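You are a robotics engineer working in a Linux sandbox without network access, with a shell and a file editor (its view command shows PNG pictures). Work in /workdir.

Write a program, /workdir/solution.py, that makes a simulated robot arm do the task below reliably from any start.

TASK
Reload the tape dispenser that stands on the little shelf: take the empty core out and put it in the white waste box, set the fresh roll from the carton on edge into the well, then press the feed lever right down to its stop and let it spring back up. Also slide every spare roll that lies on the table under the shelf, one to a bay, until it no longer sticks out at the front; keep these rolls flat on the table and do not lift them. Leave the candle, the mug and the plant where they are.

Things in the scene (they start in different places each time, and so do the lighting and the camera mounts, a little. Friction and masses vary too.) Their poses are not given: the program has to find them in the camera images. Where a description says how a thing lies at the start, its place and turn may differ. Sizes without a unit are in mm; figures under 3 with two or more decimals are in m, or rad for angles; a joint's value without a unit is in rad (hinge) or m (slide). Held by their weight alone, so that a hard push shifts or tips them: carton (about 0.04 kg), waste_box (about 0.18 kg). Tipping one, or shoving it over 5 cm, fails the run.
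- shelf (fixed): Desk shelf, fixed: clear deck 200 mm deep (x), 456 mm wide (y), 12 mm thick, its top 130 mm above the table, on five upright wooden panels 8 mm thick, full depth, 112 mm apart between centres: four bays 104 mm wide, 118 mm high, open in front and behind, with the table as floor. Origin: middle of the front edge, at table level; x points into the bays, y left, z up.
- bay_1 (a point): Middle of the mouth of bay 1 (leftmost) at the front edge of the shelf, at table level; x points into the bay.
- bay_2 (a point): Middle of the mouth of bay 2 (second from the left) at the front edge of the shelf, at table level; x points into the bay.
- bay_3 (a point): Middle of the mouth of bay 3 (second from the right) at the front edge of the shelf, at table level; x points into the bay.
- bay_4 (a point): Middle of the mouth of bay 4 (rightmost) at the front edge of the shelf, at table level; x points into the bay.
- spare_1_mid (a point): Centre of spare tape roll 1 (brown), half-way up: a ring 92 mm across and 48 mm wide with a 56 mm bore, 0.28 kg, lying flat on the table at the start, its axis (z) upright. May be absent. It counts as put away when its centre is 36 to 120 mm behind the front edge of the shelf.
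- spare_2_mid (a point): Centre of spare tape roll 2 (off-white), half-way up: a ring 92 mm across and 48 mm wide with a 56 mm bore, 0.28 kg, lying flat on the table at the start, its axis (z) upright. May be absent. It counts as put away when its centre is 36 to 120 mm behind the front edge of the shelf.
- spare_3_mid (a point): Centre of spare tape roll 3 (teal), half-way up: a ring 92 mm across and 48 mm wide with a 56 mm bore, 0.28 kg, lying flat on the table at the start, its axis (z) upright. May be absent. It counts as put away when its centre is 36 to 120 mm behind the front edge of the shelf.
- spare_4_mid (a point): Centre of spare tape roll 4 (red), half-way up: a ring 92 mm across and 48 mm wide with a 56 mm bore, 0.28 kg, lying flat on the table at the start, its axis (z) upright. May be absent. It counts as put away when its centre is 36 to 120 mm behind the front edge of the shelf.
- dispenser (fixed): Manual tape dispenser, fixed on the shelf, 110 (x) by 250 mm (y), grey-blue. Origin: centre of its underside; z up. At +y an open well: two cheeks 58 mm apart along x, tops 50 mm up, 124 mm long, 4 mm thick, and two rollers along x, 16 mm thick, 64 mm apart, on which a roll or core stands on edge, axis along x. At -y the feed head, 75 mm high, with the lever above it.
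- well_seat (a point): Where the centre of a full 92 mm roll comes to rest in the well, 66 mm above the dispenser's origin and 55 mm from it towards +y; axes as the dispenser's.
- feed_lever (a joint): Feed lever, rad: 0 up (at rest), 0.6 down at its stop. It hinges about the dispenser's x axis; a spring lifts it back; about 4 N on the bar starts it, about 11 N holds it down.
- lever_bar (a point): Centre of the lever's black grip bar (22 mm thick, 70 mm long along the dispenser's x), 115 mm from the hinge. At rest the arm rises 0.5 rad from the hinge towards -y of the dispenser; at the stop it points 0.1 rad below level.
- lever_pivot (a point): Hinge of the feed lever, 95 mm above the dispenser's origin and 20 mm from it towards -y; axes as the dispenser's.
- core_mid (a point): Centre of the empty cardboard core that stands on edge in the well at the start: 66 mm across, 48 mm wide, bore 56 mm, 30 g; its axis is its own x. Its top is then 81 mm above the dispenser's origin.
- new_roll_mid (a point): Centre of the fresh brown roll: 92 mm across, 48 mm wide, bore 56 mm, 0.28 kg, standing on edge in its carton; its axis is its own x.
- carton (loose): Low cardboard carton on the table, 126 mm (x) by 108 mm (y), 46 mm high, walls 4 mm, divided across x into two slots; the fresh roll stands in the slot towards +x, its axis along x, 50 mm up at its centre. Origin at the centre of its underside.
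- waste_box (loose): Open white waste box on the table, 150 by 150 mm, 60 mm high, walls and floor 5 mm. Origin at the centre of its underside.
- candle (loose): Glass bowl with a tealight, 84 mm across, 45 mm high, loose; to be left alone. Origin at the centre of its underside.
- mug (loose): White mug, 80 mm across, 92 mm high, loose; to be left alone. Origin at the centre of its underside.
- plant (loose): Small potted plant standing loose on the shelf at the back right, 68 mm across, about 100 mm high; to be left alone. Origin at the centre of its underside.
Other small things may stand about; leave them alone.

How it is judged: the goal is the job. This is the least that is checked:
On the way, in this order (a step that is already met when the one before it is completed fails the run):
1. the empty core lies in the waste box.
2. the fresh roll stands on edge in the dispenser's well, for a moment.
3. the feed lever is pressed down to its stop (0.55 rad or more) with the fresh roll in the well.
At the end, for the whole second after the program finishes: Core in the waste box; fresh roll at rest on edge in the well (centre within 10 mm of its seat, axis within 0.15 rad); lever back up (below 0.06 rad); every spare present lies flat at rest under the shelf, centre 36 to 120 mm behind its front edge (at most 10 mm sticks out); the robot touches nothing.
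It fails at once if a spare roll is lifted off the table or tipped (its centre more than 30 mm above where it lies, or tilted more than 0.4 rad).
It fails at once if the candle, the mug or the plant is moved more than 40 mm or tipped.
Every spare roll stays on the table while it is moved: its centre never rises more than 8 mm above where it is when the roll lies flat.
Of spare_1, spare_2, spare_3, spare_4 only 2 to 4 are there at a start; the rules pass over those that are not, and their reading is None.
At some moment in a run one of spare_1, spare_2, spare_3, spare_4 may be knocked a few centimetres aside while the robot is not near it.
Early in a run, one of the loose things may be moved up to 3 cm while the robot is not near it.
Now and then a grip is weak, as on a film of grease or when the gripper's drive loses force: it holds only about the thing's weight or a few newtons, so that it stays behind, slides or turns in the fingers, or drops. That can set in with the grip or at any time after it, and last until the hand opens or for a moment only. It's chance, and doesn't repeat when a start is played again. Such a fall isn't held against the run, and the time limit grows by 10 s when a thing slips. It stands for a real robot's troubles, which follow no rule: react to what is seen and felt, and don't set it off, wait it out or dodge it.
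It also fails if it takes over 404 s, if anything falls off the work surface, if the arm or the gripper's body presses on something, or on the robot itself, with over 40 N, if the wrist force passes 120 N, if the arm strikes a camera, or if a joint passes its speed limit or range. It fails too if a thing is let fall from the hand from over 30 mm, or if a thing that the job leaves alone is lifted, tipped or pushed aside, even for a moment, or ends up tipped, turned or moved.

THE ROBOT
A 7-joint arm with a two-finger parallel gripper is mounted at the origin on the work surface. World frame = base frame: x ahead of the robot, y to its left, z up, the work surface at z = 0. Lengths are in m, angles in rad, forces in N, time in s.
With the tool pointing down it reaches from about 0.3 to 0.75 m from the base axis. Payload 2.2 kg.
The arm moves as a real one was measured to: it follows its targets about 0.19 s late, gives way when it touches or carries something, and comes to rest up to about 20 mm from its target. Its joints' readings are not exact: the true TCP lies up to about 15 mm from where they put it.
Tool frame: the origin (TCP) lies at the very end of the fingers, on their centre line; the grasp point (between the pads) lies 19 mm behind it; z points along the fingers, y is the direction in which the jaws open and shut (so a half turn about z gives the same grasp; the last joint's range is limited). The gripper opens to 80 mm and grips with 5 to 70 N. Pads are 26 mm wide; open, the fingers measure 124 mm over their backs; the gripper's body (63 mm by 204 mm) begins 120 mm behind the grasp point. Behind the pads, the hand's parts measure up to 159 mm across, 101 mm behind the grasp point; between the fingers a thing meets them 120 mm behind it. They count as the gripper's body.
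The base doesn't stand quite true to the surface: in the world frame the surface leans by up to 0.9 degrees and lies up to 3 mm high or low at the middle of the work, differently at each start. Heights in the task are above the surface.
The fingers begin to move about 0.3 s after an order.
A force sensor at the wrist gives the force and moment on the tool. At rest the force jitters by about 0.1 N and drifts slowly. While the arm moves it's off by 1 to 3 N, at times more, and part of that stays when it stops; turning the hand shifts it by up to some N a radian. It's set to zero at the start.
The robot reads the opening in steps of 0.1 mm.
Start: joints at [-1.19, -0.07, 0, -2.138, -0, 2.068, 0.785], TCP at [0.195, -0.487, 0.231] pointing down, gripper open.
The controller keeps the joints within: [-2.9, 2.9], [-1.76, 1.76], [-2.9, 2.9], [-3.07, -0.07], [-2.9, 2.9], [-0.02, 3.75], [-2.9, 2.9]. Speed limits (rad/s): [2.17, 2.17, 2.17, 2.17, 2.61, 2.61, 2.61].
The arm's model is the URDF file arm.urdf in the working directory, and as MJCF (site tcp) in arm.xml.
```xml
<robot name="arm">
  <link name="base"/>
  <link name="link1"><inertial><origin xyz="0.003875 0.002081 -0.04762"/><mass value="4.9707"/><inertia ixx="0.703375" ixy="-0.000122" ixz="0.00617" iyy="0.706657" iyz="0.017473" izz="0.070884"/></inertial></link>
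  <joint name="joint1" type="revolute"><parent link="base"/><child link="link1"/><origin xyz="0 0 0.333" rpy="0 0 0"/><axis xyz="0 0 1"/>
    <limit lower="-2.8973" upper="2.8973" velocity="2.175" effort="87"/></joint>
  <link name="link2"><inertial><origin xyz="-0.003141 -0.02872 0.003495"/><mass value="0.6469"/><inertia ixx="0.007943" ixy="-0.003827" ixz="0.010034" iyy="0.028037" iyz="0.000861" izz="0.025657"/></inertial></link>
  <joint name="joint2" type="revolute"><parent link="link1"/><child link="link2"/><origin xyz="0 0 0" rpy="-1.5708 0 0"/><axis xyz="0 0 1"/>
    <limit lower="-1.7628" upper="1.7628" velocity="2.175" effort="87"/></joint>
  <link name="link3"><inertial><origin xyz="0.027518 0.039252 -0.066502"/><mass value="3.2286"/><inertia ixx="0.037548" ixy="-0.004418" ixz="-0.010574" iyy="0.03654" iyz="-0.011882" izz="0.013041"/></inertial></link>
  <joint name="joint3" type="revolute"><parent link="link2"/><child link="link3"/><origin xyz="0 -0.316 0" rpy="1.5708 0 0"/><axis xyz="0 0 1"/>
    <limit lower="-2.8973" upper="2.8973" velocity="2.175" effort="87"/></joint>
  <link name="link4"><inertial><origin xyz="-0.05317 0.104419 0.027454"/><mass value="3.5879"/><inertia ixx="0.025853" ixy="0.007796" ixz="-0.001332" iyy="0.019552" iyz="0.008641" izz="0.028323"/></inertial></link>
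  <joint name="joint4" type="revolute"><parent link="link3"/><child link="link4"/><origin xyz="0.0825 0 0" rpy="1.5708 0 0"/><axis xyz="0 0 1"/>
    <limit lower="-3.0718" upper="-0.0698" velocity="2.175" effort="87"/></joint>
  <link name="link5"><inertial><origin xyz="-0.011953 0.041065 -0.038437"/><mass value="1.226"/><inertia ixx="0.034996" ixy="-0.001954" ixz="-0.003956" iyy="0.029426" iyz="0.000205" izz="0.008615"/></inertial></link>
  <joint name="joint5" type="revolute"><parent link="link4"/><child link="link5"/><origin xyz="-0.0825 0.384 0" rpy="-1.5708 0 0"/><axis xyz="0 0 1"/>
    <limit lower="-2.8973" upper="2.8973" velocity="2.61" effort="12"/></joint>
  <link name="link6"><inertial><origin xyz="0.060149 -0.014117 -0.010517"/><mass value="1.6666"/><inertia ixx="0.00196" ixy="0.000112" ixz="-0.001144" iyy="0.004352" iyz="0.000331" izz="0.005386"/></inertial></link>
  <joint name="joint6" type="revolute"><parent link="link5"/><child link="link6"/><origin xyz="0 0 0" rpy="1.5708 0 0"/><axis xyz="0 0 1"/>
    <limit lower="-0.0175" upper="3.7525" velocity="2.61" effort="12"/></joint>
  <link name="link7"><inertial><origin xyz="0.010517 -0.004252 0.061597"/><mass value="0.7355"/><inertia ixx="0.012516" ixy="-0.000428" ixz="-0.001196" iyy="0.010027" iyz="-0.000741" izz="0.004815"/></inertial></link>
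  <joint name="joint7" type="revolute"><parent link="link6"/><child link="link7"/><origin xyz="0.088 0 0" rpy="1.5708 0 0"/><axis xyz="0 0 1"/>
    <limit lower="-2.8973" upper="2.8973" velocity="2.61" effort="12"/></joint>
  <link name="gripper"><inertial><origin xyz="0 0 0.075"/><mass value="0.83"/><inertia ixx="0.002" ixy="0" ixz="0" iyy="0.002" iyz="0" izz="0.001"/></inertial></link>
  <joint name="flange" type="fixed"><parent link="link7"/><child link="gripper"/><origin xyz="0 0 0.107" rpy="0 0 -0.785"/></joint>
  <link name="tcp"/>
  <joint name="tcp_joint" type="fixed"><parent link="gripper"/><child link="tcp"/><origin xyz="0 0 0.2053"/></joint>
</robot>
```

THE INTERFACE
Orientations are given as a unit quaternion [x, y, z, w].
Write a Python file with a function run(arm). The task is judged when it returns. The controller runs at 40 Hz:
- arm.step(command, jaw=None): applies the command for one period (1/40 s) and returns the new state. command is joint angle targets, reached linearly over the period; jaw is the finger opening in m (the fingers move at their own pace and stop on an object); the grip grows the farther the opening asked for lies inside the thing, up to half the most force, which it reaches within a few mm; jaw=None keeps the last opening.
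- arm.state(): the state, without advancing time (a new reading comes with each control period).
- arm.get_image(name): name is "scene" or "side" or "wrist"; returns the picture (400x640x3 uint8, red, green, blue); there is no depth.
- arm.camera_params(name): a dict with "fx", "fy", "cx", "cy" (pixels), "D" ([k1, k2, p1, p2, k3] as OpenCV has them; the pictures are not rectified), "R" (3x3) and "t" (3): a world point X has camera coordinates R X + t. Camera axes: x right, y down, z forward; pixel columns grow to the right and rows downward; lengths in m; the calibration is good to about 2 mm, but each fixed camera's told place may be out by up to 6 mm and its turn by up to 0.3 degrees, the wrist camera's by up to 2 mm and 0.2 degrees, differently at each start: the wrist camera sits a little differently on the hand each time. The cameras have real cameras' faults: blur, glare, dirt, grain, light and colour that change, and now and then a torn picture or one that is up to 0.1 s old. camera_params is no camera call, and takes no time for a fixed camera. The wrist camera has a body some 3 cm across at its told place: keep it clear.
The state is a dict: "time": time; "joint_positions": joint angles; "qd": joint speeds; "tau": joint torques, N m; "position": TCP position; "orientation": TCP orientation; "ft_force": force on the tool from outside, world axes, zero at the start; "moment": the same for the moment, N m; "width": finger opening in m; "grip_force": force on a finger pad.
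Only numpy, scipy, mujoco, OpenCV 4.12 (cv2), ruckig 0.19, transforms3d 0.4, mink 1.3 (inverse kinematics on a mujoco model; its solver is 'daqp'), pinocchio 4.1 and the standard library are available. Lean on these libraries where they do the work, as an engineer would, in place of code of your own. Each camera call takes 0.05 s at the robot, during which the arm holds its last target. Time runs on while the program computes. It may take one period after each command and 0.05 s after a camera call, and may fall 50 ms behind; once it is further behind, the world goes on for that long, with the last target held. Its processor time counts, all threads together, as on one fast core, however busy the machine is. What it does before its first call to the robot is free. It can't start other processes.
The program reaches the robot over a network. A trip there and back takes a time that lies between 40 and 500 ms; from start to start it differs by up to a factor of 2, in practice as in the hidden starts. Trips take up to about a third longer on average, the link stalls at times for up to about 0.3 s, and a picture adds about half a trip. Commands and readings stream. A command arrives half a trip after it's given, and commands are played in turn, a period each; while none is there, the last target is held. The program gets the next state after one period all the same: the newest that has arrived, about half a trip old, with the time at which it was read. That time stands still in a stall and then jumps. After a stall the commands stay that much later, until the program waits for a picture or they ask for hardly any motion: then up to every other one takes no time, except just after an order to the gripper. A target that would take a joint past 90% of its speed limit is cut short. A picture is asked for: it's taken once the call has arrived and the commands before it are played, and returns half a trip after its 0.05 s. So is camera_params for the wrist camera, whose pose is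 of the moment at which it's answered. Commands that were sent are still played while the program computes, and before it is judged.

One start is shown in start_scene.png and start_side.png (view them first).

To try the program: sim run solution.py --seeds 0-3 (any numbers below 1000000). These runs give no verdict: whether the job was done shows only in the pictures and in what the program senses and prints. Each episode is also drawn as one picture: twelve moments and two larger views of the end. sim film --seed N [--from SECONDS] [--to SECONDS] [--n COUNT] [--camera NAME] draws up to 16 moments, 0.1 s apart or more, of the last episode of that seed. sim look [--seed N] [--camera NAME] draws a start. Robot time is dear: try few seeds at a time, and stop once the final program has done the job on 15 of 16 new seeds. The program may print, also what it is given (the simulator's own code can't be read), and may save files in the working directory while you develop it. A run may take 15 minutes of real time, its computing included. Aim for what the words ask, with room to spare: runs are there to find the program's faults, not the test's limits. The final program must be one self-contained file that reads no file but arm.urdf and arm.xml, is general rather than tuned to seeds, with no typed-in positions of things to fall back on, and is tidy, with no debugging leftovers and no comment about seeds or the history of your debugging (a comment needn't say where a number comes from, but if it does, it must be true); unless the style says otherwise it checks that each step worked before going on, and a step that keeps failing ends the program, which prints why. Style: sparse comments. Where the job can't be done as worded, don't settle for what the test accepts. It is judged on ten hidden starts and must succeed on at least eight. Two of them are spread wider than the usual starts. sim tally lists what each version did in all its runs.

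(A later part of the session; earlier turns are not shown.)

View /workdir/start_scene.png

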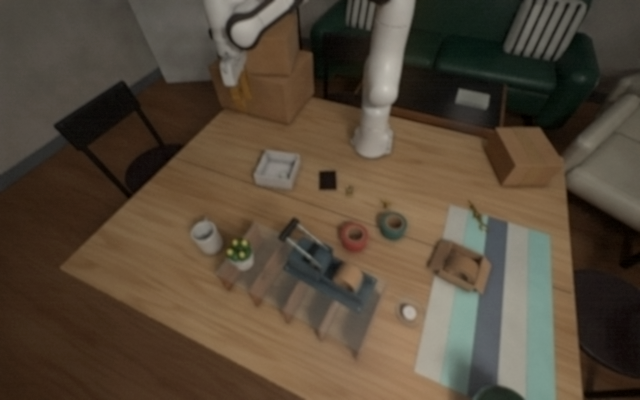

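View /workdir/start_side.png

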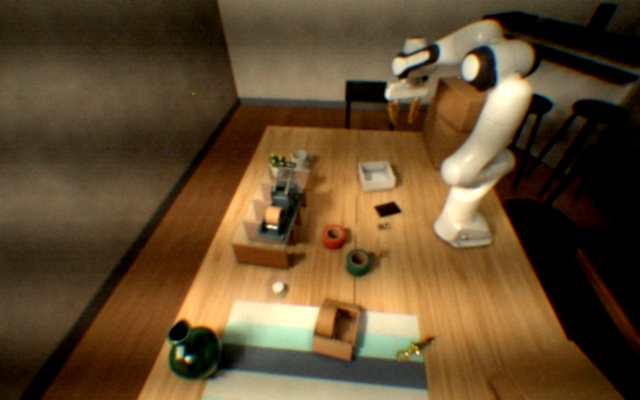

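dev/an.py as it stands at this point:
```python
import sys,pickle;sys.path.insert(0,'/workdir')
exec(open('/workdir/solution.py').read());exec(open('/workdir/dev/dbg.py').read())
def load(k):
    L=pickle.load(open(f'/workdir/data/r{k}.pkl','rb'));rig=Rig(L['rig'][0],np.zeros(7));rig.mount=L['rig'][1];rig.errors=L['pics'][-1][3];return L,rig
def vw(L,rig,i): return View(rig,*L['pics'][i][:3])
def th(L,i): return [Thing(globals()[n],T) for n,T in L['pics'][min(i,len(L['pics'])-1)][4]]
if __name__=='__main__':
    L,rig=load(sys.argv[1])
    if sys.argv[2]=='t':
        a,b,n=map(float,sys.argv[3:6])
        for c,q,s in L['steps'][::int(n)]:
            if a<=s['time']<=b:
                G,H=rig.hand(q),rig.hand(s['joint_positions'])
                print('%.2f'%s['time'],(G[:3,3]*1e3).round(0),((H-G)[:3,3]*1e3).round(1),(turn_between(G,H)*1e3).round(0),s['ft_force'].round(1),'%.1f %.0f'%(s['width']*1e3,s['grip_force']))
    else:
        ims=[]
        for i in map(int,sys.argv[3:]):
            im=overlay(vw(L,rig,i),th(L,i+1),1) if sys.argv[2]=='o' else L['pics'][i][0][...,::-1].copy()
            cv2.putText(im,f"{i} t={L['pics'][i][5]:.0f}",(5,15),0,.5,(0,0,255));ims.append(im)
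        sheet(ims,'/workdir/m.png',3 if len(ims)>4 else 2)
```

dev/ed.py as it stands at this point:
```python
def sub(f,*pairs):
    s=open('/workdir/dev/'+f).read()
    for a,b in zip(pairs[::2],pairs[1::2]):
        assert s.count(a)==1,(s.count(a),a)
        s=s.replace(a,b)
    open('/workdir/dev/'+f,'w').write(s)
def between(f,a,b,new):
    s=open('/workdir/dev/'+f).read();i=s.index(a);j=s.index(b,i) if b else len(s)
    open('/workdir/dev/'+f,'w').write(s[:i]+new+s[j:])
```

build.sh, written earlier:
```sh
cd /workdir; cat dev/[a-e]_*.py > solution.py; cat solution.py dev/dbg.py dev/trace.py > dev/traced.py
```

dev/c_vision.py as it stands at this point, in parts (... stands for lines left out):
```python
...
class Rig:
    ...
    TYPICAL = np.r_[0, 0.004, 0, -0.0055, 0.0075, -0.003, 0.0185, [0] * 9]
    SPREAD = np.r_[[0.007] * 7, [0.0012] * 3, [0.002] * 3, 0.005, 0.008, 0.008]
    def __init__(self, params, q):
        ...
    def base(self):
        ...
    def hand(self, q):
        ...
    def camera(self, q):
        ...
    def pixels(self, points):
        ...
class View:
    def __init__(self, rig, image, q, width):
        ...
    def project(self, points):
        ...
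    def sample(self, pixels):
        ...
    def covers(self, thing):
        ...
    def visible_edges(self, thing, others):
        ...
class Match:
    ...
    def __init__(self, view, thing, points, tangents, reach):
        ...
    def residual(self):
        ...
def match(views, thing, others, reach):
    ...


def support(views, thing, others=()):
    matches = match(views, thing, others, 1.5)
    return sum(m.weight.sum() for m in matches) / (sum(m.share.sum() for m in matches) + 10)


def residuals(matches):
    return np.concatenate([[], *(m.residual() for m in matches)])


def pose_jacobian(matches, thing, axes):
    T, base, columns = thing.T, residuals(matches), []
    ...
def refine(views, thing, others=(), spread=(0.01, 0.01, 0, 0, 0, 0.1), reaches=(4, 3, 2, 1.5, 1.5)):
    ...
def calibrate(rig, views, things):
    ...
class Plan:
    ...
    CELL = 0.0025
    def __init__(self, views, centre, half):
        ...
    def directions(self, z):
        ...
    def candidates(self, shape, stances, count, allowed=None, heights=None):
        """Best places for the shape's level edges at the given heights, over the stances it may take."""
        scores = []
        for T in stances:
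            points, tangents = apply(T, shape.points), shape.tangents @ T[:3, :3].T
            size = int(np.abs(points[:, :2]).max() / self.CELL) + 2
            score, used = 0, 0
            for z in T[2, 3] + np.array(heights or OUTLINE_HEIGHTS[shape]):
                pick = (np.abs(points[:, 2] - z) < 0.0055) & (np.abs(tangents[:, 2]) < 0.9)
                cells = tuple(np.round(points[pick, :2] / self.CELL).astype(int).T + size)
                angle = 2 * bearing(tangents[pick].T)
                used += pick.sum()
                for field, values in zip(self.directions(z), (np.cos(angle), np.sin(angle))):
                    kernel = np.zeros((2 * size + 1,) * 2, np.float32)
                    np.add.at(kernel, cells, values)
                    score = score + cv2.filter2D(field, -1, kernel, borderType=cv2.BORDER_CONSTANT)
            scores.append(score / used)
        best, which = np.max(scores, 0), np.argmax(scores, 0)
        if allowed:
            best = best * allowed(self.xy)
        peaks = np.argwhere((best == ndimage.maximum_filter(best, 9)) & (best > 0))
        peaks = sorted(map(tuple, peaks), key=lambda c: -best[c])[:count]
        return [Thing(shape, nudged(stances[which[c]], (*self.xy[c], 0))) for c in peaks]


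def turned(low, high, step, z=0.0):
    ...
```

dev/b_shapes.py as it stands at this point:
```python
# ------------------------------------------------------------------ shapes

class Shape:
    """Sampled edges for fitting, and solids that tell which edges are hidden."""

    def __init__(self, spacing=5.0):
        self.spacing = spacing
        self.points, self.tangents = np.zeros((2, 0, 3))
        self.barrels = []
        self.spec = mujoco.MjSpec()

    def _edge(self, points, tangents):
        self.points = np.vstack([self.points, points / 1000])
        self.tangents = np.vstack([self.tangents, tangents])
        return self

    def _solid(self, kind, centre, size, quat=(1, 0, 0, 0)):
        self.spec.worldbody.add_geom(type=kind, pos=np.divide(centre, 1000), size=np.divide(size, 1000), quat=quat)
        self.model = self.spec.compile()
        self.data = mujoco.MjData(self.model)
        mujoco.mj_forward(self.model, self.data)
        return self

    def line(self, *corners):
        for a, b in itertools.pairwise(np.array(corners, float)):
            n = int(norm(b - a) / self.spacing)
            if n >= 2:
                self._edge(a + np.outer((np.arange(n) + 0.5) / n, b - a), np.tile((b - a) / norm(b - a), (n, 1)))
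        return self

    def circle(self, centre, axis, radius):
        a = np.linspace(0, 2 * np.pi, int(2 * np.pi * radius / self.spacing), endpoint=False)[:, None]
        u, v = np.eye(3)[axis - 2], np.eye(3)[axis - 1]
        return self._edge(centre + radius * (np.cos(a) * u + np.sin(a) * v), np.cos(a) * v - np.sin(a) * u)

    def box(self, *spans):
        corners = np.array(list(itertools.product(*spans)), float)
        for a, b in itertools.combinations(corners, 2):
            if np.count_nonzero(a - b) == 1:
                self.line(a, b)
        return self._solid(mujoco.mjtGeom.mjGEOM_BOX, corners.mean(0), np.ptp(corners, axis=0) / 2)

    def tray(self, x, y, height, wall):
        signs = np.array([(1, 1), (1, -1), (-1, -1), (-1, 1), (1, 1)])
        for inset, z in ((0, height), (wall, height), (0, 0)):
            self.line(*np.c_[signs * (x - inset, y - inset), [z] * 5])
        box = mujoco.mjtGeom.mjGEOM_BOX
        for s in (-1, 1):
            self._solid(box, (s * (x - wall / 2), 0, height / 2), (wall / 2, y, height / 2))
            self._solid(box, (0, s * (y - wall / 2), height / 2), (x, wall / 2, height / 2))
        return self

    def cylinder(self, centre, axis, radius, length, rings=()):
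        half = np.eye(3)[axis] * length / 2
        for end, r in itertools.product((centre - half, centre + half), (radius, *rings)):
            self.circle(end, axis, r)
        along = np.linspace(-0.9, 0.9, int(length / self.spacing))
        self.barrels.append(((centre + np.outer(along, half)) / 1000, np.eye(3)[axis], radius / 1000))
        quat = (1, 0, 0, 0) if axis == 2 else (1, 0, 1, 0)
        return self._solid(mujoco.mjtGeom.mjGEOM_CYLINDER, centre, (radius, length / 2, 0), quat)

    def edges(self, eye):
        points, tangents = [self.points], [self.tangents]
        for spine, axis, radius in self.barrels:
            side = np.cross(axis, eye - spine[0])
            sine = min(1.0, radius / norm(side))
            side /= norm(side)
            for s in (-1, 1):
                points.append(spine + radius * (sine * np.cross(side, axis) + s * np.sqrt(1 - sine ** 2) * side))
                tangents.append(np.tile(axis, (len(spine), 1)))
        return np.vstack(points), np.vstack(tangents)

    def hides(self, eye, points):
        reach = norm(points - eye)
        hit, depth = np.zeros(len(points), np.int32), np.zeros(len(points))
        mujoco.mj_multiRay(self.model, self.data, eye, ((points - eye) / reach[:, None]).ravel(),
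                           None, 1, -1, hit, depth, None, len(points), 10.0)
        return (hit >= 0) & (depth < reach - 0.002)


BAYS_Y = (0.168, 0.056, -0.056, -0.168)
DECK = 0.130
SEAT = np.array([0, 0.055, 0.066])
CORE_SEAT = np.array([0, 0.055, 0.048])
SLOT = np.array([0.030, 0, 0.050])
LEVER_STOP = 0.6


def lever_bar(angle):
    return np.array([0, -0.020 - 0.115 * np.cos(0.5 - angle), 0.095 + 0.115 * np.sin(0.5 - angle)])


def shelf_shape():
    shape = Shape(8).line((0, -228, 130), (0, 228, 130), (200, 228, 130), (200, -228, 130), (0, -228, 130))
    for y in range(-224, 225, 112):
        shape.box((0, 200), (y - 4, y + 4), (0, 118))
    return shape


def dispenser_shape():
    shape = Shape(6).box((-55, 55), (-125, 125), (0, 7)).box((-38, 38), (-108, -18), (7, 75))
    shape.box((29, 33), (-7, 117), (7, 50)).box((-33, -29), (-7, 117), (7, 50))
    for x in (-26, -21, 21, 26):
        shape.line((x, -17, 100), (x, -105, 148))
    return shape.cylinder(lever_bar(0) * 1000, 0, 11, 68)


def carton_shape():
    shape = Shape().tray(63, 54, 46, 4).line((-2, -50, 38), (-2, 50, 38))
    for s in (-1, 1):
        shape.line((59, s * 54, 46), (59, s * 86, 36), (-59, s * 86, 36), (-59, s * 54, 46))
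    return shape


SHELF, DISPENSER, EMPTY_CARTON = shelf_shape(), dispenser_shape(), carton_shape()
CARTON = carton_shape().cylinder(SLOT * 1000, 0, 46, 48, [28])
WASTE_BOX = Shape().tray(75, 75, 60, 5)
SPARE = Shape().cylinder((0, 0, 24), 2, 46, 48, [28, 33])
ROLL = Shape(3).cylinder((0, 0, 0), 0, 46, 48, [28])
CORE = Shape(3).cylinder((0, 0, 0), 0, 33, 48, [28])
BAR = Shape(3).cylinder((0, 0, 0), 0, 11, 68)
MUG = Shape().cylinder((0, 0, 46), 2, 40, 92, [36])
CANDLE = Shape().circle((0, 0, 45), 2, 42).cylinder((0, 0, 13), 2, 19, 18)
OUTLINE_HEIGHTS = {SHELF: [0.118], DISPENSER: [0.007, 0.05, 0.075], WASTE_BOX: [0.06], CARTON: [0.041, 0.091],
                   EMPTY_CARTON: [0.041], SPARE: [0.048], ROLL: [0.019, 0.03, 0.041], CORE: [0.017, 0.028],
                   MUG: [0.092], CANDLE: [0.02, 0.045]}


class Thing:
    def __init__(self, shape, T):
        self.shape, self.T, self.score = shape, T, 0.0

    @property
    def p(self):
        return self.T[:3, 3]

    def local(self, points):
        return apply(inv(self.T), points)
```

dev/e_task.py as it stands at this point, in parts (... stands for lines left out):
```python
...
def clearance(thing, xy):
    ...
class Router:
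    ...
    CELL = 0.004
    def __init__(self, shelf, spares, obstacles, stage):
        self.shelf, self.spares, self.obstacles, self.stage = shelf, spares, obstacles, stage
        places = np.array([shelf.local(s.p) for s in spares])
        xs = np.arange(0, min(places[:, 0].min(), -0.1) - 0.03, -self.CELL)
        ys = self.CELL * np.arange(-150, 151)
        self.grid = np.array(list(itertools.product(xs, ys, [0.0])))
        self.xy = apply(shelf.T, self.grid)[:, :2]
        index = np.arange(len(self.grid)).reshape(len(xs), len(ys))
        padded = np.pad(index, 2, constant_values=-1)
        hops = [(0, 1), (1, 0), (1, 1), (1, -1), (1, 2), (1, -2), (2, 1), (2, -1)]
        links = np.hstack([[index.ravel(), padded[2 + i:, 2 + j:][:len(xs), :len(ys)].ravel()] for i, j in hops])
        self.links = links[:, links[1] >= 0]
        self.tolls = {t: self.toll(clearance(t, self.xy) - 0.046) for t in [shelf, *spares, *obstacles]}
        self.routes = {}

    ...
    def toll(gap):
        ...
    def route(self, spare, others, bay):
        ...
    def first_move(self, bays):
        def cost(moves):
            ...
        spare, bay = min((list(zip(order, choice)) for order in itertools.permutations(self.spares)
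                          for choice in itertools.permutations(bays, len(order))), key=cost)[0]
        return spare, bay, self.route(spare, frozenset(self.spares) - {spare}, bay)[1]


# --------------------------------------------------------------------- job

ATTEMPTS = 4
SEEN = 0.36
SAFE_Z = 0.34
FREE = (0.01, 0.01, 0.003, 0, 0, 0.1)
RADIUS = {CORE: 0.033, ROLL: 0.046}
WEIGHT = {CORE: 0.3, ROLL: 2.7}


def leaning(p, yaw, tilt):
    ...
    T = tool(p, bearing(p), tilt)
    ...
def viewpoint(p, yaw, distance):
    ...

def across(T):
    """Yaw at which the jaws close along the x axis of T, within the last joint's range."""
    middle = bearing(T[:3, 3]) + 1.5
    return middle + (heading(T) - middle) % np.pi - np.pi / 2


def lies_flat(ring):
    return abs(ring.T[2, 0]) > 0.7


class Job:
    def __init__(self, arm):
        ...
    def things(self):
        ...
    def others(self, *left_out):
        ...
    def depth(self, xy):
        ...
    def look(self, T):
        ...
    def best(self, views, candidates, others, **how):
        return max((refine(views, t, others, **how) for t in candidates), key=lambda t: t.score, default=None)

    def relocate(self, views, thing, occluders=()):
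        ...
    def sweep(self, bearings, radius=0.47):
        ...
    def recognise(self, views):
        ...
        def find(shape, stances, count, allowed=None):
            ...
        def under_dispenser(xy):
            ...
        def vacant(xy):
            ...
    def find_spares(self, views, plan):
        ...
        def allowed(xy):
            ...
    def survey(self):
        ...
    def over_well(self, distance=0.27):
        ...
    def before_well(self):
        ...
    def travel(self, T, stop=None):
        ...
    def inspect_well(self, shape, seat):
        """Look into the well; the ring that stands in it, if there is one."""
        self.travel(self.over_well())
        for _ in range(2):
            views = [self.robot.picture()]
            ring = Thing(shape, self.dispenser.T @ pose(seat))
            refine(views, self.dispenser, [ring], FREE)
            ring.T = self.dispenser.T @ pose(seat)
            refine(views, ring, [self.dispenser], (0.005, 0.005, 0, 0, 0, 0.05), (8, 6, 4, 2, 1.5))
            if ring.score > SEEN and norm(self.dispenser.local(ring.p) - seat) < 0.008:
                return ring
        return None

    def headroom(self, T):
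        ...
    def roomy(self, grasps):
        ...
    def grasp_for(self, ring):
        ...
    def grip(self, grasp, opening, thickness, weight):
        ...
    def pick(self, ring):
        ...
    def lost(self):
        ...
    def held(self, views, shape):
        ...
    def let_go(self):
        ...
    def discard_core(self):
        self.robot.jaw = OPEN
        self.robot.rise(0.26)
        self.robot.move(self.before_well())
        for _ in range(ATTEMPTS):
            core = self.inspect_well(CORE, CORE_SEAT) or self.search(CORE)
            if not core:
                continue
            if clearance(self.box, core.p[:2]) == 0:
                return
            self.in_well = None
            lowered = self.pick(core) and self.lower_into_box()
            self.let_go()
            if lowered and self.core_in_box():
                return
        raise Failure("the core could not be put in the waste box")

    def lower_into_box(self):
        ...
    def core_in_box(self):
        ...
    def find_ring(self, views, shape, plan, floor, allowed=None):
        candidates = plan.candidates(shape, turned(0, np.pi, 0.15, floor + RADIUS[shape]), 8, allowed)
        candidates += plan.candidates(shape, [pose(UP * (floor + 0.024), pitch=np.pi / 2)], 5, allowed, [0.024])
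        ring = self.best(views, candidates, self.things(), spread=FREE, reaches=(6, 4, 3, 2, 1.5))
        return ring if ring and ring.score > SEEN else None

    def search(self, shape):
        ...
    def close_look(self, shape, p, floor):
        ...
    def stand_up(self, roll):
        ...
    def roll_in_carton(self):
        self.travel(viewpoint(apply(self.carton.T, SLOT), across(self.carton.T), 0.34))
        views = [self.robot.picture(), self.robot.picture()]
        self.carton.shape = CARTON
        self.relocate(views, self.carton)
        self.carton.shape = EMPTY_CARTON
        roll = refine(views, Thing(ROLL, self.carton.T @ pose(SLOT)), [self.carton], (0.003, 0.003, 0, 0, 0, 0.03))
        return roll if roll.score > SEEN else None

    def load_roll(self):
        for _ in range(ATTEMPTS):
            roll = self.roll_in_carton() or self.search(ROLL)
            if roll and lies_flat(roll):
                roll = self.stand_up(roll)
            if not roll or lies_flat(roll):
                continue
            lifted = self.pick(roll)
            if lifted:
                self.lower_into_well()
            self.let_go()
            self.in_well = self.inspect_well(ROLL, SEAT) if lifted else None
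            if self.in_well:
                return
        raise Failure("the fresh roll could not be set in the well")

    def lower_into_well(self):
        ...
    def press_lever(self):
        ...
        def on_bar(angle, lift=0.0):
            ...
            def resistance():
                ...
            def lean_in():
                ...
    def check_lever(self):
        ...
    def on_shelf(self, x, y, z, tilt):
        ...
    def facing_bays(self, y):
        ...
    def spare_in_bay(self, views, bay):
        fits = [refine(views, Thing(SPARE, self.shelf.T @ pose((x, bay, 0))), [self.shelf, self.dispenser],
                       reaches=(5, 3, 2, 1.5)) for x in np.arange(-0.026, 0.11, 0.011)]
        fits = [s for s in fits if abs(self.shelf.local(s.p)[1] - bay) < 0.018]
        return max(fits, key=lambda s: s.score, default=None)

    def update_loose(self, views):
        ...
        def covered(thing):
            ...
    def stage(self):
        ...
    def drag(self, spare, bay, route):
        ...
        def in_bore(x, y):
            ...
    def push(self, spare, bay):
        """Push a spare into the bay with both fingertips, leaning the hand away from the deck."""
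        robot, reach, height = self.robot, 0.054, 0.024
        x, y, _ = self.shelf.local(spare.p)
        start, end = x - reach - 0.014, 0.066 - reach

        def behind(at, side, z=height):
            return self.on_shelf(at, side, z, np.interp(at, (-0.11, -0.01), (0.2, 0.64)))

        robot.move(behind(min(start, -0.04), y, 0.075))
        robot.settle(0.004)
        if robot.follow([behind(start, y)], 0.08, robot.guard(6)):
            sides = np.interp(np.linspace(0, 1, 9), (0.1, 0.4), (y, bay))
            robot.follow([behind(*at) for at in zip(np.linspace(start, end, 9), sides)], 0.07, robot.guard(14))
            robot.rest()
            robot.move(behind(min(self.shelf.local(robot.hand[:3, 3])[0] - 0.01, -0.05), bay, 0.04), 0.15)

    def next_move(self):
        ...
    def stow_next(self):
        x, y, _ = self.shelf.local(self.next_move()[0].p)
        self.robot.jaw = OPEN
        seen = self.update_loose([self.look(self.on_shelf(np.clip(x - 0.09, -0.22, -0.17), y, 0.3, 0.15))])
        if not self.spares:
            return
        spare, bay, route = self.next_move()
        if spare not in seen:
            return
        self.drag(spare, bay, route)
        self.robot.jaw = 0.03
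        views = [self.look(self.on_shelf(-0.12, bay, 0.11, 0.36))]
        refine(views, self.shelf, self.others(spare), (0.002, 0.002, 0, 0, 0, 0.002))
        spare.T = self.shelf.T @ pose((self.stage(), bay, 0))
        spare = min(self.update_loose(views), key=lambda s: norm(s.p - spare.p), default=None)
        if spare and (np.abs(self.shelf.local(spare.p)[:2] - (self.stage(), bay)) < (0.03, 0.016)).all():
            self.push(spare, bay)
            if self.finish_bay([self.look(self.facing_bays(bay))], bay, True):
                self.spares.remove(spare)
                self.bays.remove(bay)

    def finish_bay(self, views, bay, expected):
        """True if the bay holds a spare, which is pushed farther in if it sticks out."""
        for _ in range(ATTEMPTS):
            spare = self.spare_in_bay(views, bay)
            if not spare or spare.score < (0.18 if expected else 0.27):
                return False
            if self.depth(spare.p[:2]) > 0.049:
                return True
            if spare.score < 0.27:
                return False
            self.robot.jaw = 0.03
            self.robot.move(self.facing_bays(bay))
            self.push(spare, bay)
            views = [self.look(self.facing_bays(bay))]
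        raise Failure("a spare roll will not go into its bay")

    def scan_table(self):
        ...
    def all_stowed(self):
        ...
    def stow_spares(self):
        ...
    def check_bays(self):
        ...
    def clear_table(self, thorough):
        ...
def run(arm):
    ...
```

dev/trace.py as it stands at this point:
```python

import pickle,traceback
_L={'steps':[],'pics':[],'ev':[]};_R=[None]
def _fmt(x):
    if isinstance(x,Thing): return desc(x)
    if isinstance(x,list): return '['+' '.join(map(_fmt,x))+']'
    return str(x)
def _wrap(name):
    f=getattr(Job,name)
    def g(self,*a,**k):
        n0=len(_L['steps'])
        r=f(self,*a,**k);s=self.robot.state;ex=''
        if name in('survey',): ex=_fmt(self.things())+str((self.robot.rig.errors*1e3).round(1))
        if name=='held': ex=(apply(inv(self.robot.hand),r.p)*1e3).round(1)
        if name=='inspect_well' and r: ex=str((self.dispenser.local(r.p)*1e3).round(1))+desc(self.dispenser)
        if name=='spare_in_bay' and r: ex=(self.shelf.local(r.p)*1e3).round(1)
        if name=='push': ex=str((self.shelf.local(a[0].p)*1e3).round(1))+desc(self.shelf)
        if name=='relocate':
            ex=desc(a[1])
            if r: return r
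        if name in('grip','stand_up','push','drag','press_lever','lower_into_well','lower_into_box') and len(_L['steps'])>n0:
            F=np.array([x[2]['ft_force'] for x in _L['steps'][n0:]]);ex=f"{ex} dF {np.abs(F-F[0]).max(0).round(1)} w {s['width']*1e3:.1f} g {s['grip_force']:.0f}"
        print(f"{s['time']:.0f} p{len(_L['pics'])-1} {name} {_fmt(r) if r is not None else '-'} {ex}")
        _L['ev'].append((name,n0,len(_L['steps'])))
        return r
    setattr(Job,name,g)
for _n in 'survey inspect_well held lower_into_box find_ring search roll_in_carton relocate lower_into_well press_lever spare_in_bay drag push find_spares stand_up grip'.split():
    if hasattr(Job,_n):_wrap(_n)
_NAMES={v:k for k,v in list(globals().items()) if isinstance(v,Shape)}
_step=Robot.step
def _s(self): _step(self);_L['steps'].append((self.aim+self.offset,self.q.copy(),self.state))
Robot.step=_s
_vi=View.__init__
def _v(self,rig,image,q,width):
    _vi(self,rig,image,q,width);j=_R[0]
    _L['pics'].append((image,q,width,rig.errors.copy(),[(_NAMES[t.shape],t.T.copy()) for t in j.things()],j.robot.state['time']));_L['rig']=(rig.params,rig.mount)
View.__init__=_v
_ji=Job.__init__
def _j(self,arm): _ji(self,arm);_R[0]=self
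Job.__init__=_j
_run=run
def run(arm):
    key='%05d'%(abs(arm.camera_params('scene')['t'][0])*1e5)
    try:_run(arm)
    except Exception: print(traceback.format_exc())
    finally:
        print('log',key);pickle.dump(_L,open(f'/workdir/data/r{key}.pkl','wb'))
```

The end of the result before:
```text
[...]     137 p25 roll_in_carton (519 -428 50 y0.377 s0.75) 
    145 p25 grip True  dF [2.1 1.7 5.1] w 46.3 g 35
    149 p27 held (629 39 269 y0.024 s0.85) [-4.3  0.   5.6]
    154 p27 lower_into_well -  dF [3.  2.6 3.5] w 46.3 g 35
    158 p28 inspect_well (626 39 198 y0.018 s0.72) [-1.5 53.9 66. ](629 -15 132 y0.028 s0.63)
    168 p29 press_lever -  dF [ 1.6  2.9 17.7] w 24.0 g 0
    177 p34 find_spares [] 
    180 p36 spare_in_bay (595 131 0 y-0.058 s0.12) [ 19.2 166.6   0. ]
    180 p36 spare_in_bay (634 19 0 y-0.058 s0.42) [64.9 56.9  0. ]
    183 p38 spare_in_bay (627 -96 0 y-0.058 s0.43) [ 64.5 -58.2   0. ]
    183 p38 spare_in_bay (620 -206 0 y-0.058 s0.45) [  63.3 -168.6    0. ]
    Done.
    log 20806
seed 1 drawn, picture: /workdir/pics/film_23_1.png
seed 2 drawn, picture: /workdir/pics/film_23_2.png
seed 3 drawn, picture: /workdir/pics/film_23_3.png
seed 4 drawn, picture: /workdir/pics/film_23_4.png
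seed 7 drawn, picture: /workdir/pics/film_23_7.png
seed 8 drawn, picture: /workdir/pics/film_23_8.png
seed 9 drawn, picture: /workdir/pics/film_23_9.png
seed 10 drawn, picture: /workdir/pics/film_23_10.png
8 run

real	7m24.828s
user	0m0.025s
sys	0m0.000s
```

```bash
cd /workdir; cat > dev/pp.py <<'E'
from an import *
ims=[]
for a in sys.argv[1:]:
    k,i=a.split(':');L,_=load(k);im=L['pics'][int(i)][0][...,::-1].copy();cv2.putText(im,a,(5,15),0,.6,(0,0,255));ims.append(im)
sheet(ims,'m.png',3)
E
python dev/pp.py 21204:26 16621:22 20886:25 20454:20 20806:23 16621:37 20454:12 20454:35 20806:27; python dev/an.py 20806 t 126 131 6
```

View /workdir/m.png

View /workdir/pics/film_23_8.png

```text
126.06 [387. 430. 124.] [ 1.9 -0.3  0.7] [ 1.  1. -3.] [ 1.4 -0.8 -0.2] 46.0 27
126.20 [387. 430. 122.] [ 1.6 -0.4  2.4] [ 1.  1. -3.] [ 1.5 -0.5 -0.3] 46.0 27
126.36 [387. 430. 115.] [ 1.6 -0.4  9.5] [ 1.  1. -3.] [ 1.3 -0.6 -0.3] 46.0 27
126.50 [387. 430. 105.] [ 1.2 -0.9 19.2] [ 0.  2. -3.] [ 1.5 -0.3 -0.1] 46.0 27
126.65 [387. 430.  94.] [ 0.7 -1.5 26.1] [ 0.  2. -3.] [ 1.3 -0.5  0.5] 46.0 27
126.81 [387. 430.  84.] [ 0.4 -2.  27.1] [ 0.  1. -3.] [ 1.8 -1.  -0.1] 46.0 27
126.93 [387. 430.  73.] [ 0.4 -2.2 27.9] [-1.  2. -3.] [ 1.8 -1.2 -0.3] 46.0 27
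127.11 [387. 430.  63.] [ 0.6 -2.3 25. ] [-1.  2. -4.] [ 1.7 -0.7  0.5] 46.0 27
127.26 [387. 430.  54.] [ 0.8 -2.1 23.5] [-1.  2. -4.] [ 1.9 -0.7  0.1] 46.0 27
127.40 [387. 430.  50.] [ 0.8 -2.  18.2] [-2.  2. -3.] [ 1.3 -0.7  0.4] 46.0 27
127.54 [387. 430.  49.] [ 0.8 -1.9  9.5] [-2.  2. -3.] [ 2.1 -0.4 -0.8] 46.0 27
127.88 [387. 430.  49.] [ 0.8 -1.8 -0.4] [-3.  3. -3.] [ 1.7 -0.7 -0.4] 46.0 27
128.03 [387. 430.  49.] [ 0.9 -1.6 -0.3] [-2.  2. -3.] [ 1.6 -0.6 -0.3] 46.0 27
128.33 [387. 430.  49.] [ 0.9 -1.6 -0.3] [-2.  2. -3.] [ 1.6 -0.7 -0.2] 46.0 27
128.47 [387. 430.  49.] [ 0.9 -1.6 -0.3] [-2.  2. -3.] [ 1.5 -0.6 -0.1] 51.5 0
128.64 [387. 430.  49.] [ 0.9 -1.6 -0.3] [-2.  2. -3.] [ 1.6 -0.5 -0. ] 66.1 0
128.79 [387. 430.  49.] [ 0.9 -1.6 -0.3] [-2.  2. -3.] [ 1.5 -0.5  0.1] 67.9 0
128.94 [387. 430.  49.] [ 0.9 -1.6 -0.3] [-2.  2. -3.] [ 1.6 -0.4  0.1] 68.0 0
129.09 [387. 430.  51.] [ 0.9 -1.6 -2. ] [-2.  2. -3.] [ 1.4 -0.5  0.2] 68.0 0
129.24 [387. 430.  62.] [  0.9  -1.6 -13.2] [-2.  2. -3.] [ 1.4 -0.6  0.1] 68.0 0
129.38 [387. 430.  83.] [  0.8  -1.5 -33.9] [-2.  2. -3.] [ 1.3 -0.7 -0.3] 68.0 0
129.54 [387. 430. 105.] [  1.5  -0.4 -51. ] [-2.  2. -2.] [ 1.4 -0.6 -0.4] 68.0 0
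129.69 [387. 430. 125.] [  2.3   0.9 -53.8] [-2.  3. -2.] [ 2.2 -0.6 -0. ] 68.0 0
129.83 [387. 430. 133.] [  2.8   1.8 -39.5] [-1.  2. -2.] [ 2.5 -1.1  0.8] 68.0 0
129.98 [387. 430. 134.] [  2.4   2.  -16.5] [ 2.  1. -1.] [ 1.3 -0.7  0.6] 68.0 0
130.13 [388. 426. 138.] [ 0.8  6.1 -5.1] [ 4. -1. -1.] [ 1.2 -0.9  1.5] 68.0 0
130.29 [391. 409. 153.] [ -3.2  22.6 -16.3] [ 4. -1. -1.] [ 1.3 -0.8 -0.3] 68.0 0
130.43 [396. 386. 172.] [ -7.8  43.5 -35.9] [ 2.  1. -2.] [ 1.5 -0.2  0.2] 68.1 0
130.59 [399. 373. 183.] [ -6.9  45.8 -40.5] [-2.  5. -3.] [ 1.6 -0.3 -1.5] 78.5 0
130.74 [399. 372. 185.] [  0.   27.1 -24. ] [-3.  6. -4.] [ 1.8 -0.6 -0.5] 80.0 0
```

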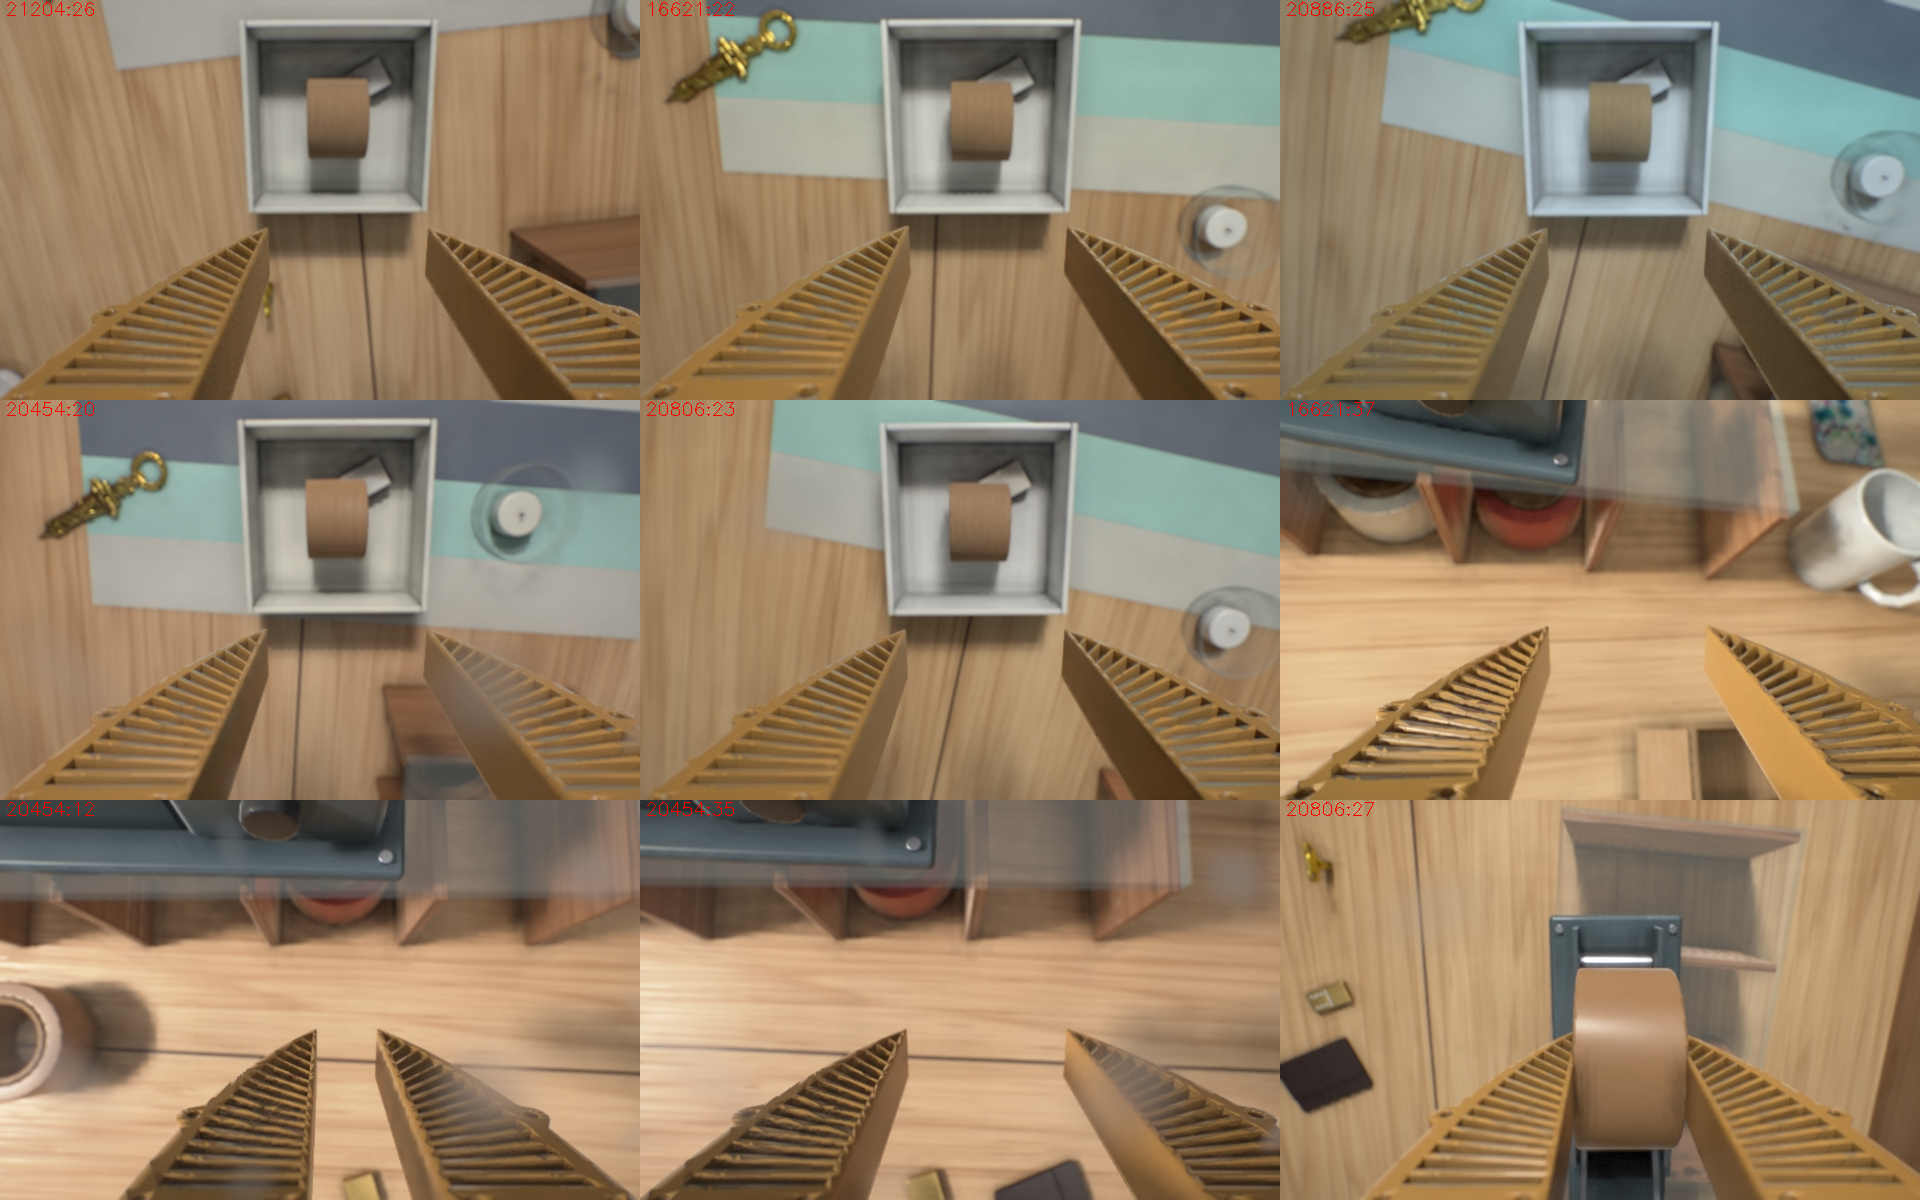

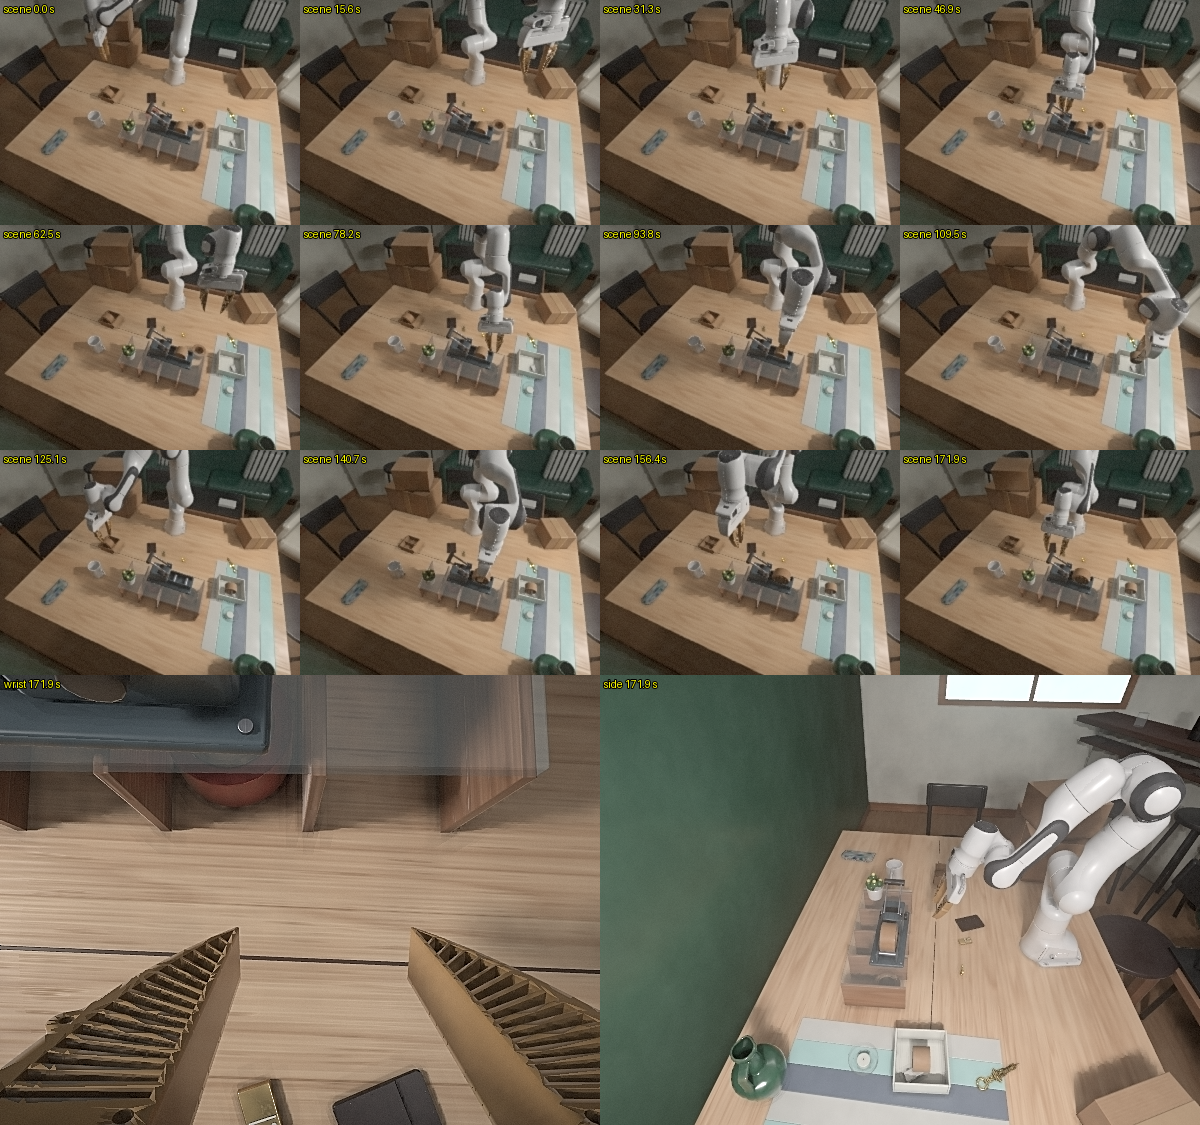

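```bash
cd /workdir/dev; python - <<'E'
from ed import *
sub('c_vision.py','''            points, tangents = apply(T, shape.points), shape.tangents @ T[:3, :3].T
''','''            points, tangents = shape.edges(apply(inv(T), (0.001, 0, 1)))
            points, tangents = apply(T, points), tangents @ T[:3, :3].T
''','''def residuals''','''def closure(views, thing, others):
    """Support on the weakest sides of the outline, which tells a ring from chance lines."""
    total, count = np.zeros((2, 8))
    for m in match(views, thing, others, 1.5):
        sector = (bearing((m.target - m.view.project(thing.p)).T) // (np.pi / 4)).astype(int) % 8
        total += np.bincount(sector, m.weight, 8)
        count += np.bincount(sector, m.share, 8)
    return np.sort(total / (count + 2))[:4].mean()


def is_brown(views, thing):
    colours = []
    for view in views:
        image, free = view.sample(view.project(apply(thing.T, 0.8 * thing.shape.points))[None])
        colours.extend(image[free > 0])
    return len(colours) > 0 and np.median(np.array(colours) @ (1, 0, -1)) > 0.16


def residuals''')
sub('b_shapes.py','ROLL: [0.019, 0.03, 0.041], CORE: [0.017, 0.028]','ROLL: [0, 0.03, 0.041], CORE: [0, 0.028]')
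f='e_task.py'
sub(f,'''        ring = self.best(views, candidates, self.things(), spread=FREE, reaches=(6, 4, 3, 2, 1.5))
        return ring if ring and ring.score > SEEN else None
''','''        for ring in candidates:
            refine(views, ring, self.things(), (0.01, 0.01, 0.001, 0, 0, 0.1), (6, 4, 3, 2, 1.5))
            ring.score = closure(views, ring, self.things())
        return max((r for r in candidates if r.score > 0.25 and is_brown(views, r)), key=score, default=None)
''','''            if ring.score > SEEN and norm(''','''            if ring.score > SEEN and is_brown(views, ring) and norm(''',
'''def lies_flat''','''def score(thing):
    return thing.score


def lies_flat''','key=lambda t: t.score, default','key=score, default','key=lambda s: s.score, default','key=score, default',
'''            if self.depth(spare.p[:2]) > 0.049:
                return True
            if spare.score < 0.27:
                return False
''','''            if self.depth(spare.p[:2]) > 0.048 or spare.score < 0.27:  # one that sticks out is plain to see
                return True
''','''                self.spares.remove(spare)
                self.bays.remove(bay)''','''                self.spares.remove(spare)
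            self.bays.remove(bay)''','0.066 - reach','0.063 - reach','np.arange(-0.026, 0.11, 0.011)','np.arange(-0.05, 0.11, 0.011)',
'''        self.routes = {}
''','''        self.tolls[shelf] += np.maximum(0, -0.1 - self.grid[:, 0]) / 0.025  # small clutter stands farther out
        self.routes = {}
''','min(places[:, 0].min(), -0.1) - 0.03','min(places[:, 0].min(), stage - 0.05) - 0.03','ATTEMPTS = 4','ATTEMPTS = 4\nGRIP_ATTEMPTS = 6',
'''        for _ in range(ATTEMPTS):
            core =''','''        for _ in range(GRIP_ATTEMPTS):
            core =''','''        for _ in range(ATTEMPTS):
            roll = self.roll_in''','''        for _ in range(GRIP_ATTEMPTS):
            roll = self.roll_in''','return roll if roll.score > SEEN else None','return roll if closure(views, roll, [self.carton]) > 0.3 else None')
sub('trace.py',' drag push find_spares',' drag push')
E
sh build.sh; cd ..; cat > dev/t5.py <<'E'
from an import *
import glob
for k,i in [('21204',26),('16621',22),('20886',25),('20454',20),('20806',23),('19975',22),('16228',19),('22328',25),('20195',21),('17756',25)]:
    L,rig=load(k);j=Job.__new__(Job);t=th(L,i);j.shelf,j.dispenser,j.box,j.carton=t[:4];j.in_well=None;j.spares=j.ornaments=[]
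    o=[]
    for n in (i,i-1):
        v=[vw(L,rig,n)];r=j.find_ring(v,CORE,Plan(v,j.box.p[:2],(.12,.12)),.005);o.append(r and ((j.box.local(r.p)*1e3).round(),round(float(r.score),2)))
    v=[vw(L,rig,i+1),vw(L,rig,i+2)];c=th(L,i+3)[3];r=refine(v,Thing(ROLL,c.T@pose(SLOT)),[c],(0.003, 0.003, 0, 0, 0, 0.03));e=refine(v,Thing(ROLL,c.T@pose(SLOT*(-1,1,1))),[c],(0.003, 0.003, 0, 0, 0, 0.03))
    w=vw(L,rig,i-3);col=np.median(w.sample(w.project(apply(j.dispenser.T@pose(CORE_SEAT),.8*CORE.points))[None])[0][0]@(1,0,-1))
    print(k,o,'slot %.2f %.2f empty %.2f %.2f'%(r.score,closure(v,r,[c]),e.score,closure(v,e,[c])),'col %.2f'%col)
E
OPENBLAS_NUM_THREADS=1 python dev/t5.py
```

```text
21204 [(array([-0.,  1., 37.]), 0.61), None] slot 0.80 0.71 empty 0.52 0.41 col 0.41
16621 [(array([ 0., -2., 37.]), 0.43), None] slot 0.71 0.58 empty 0.56 0.48 col 0.43
20886 [(array([ 1., -1., 37.]), 0.56), None] slot 0.63 0.41 empty 0.46 0.38 col 0.27
20454 [(array([-0.,  0., 36.]), 0.56), None] slot 0.76 0.63 empty 0.50 0.42 col 0.42
20806 [(array([ 1., -1., 36.]), 0.49), None] slot 0.75 0.59 empty 0.50 0.38 col 0.42
19975 [(array([-2.,  2., 38.]), 0.64), None] slot 0.82 0.76 empty 0.47 0.34 col 0.28
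16228 [(array([ 0.,  0., 37.]), 0.51), None] slot 0.81 0.71 empty 0.43 0.40 col 0.41
22328 [(array([-2.,  1., 36.]), 0.67), None] slot 0.74 0.51 empty 0.46 0.38 col 0.41
20195 [(array([ 0.,  2., 37.]), 0.58), None] slot 0.79 0.68 empty 0.36 0.28 col 0.38
17756 [(array([-1.,  1., 38.]), 0.68), None] slot 0.74 0.63 empty 0.46 0.35 col 0.41
```

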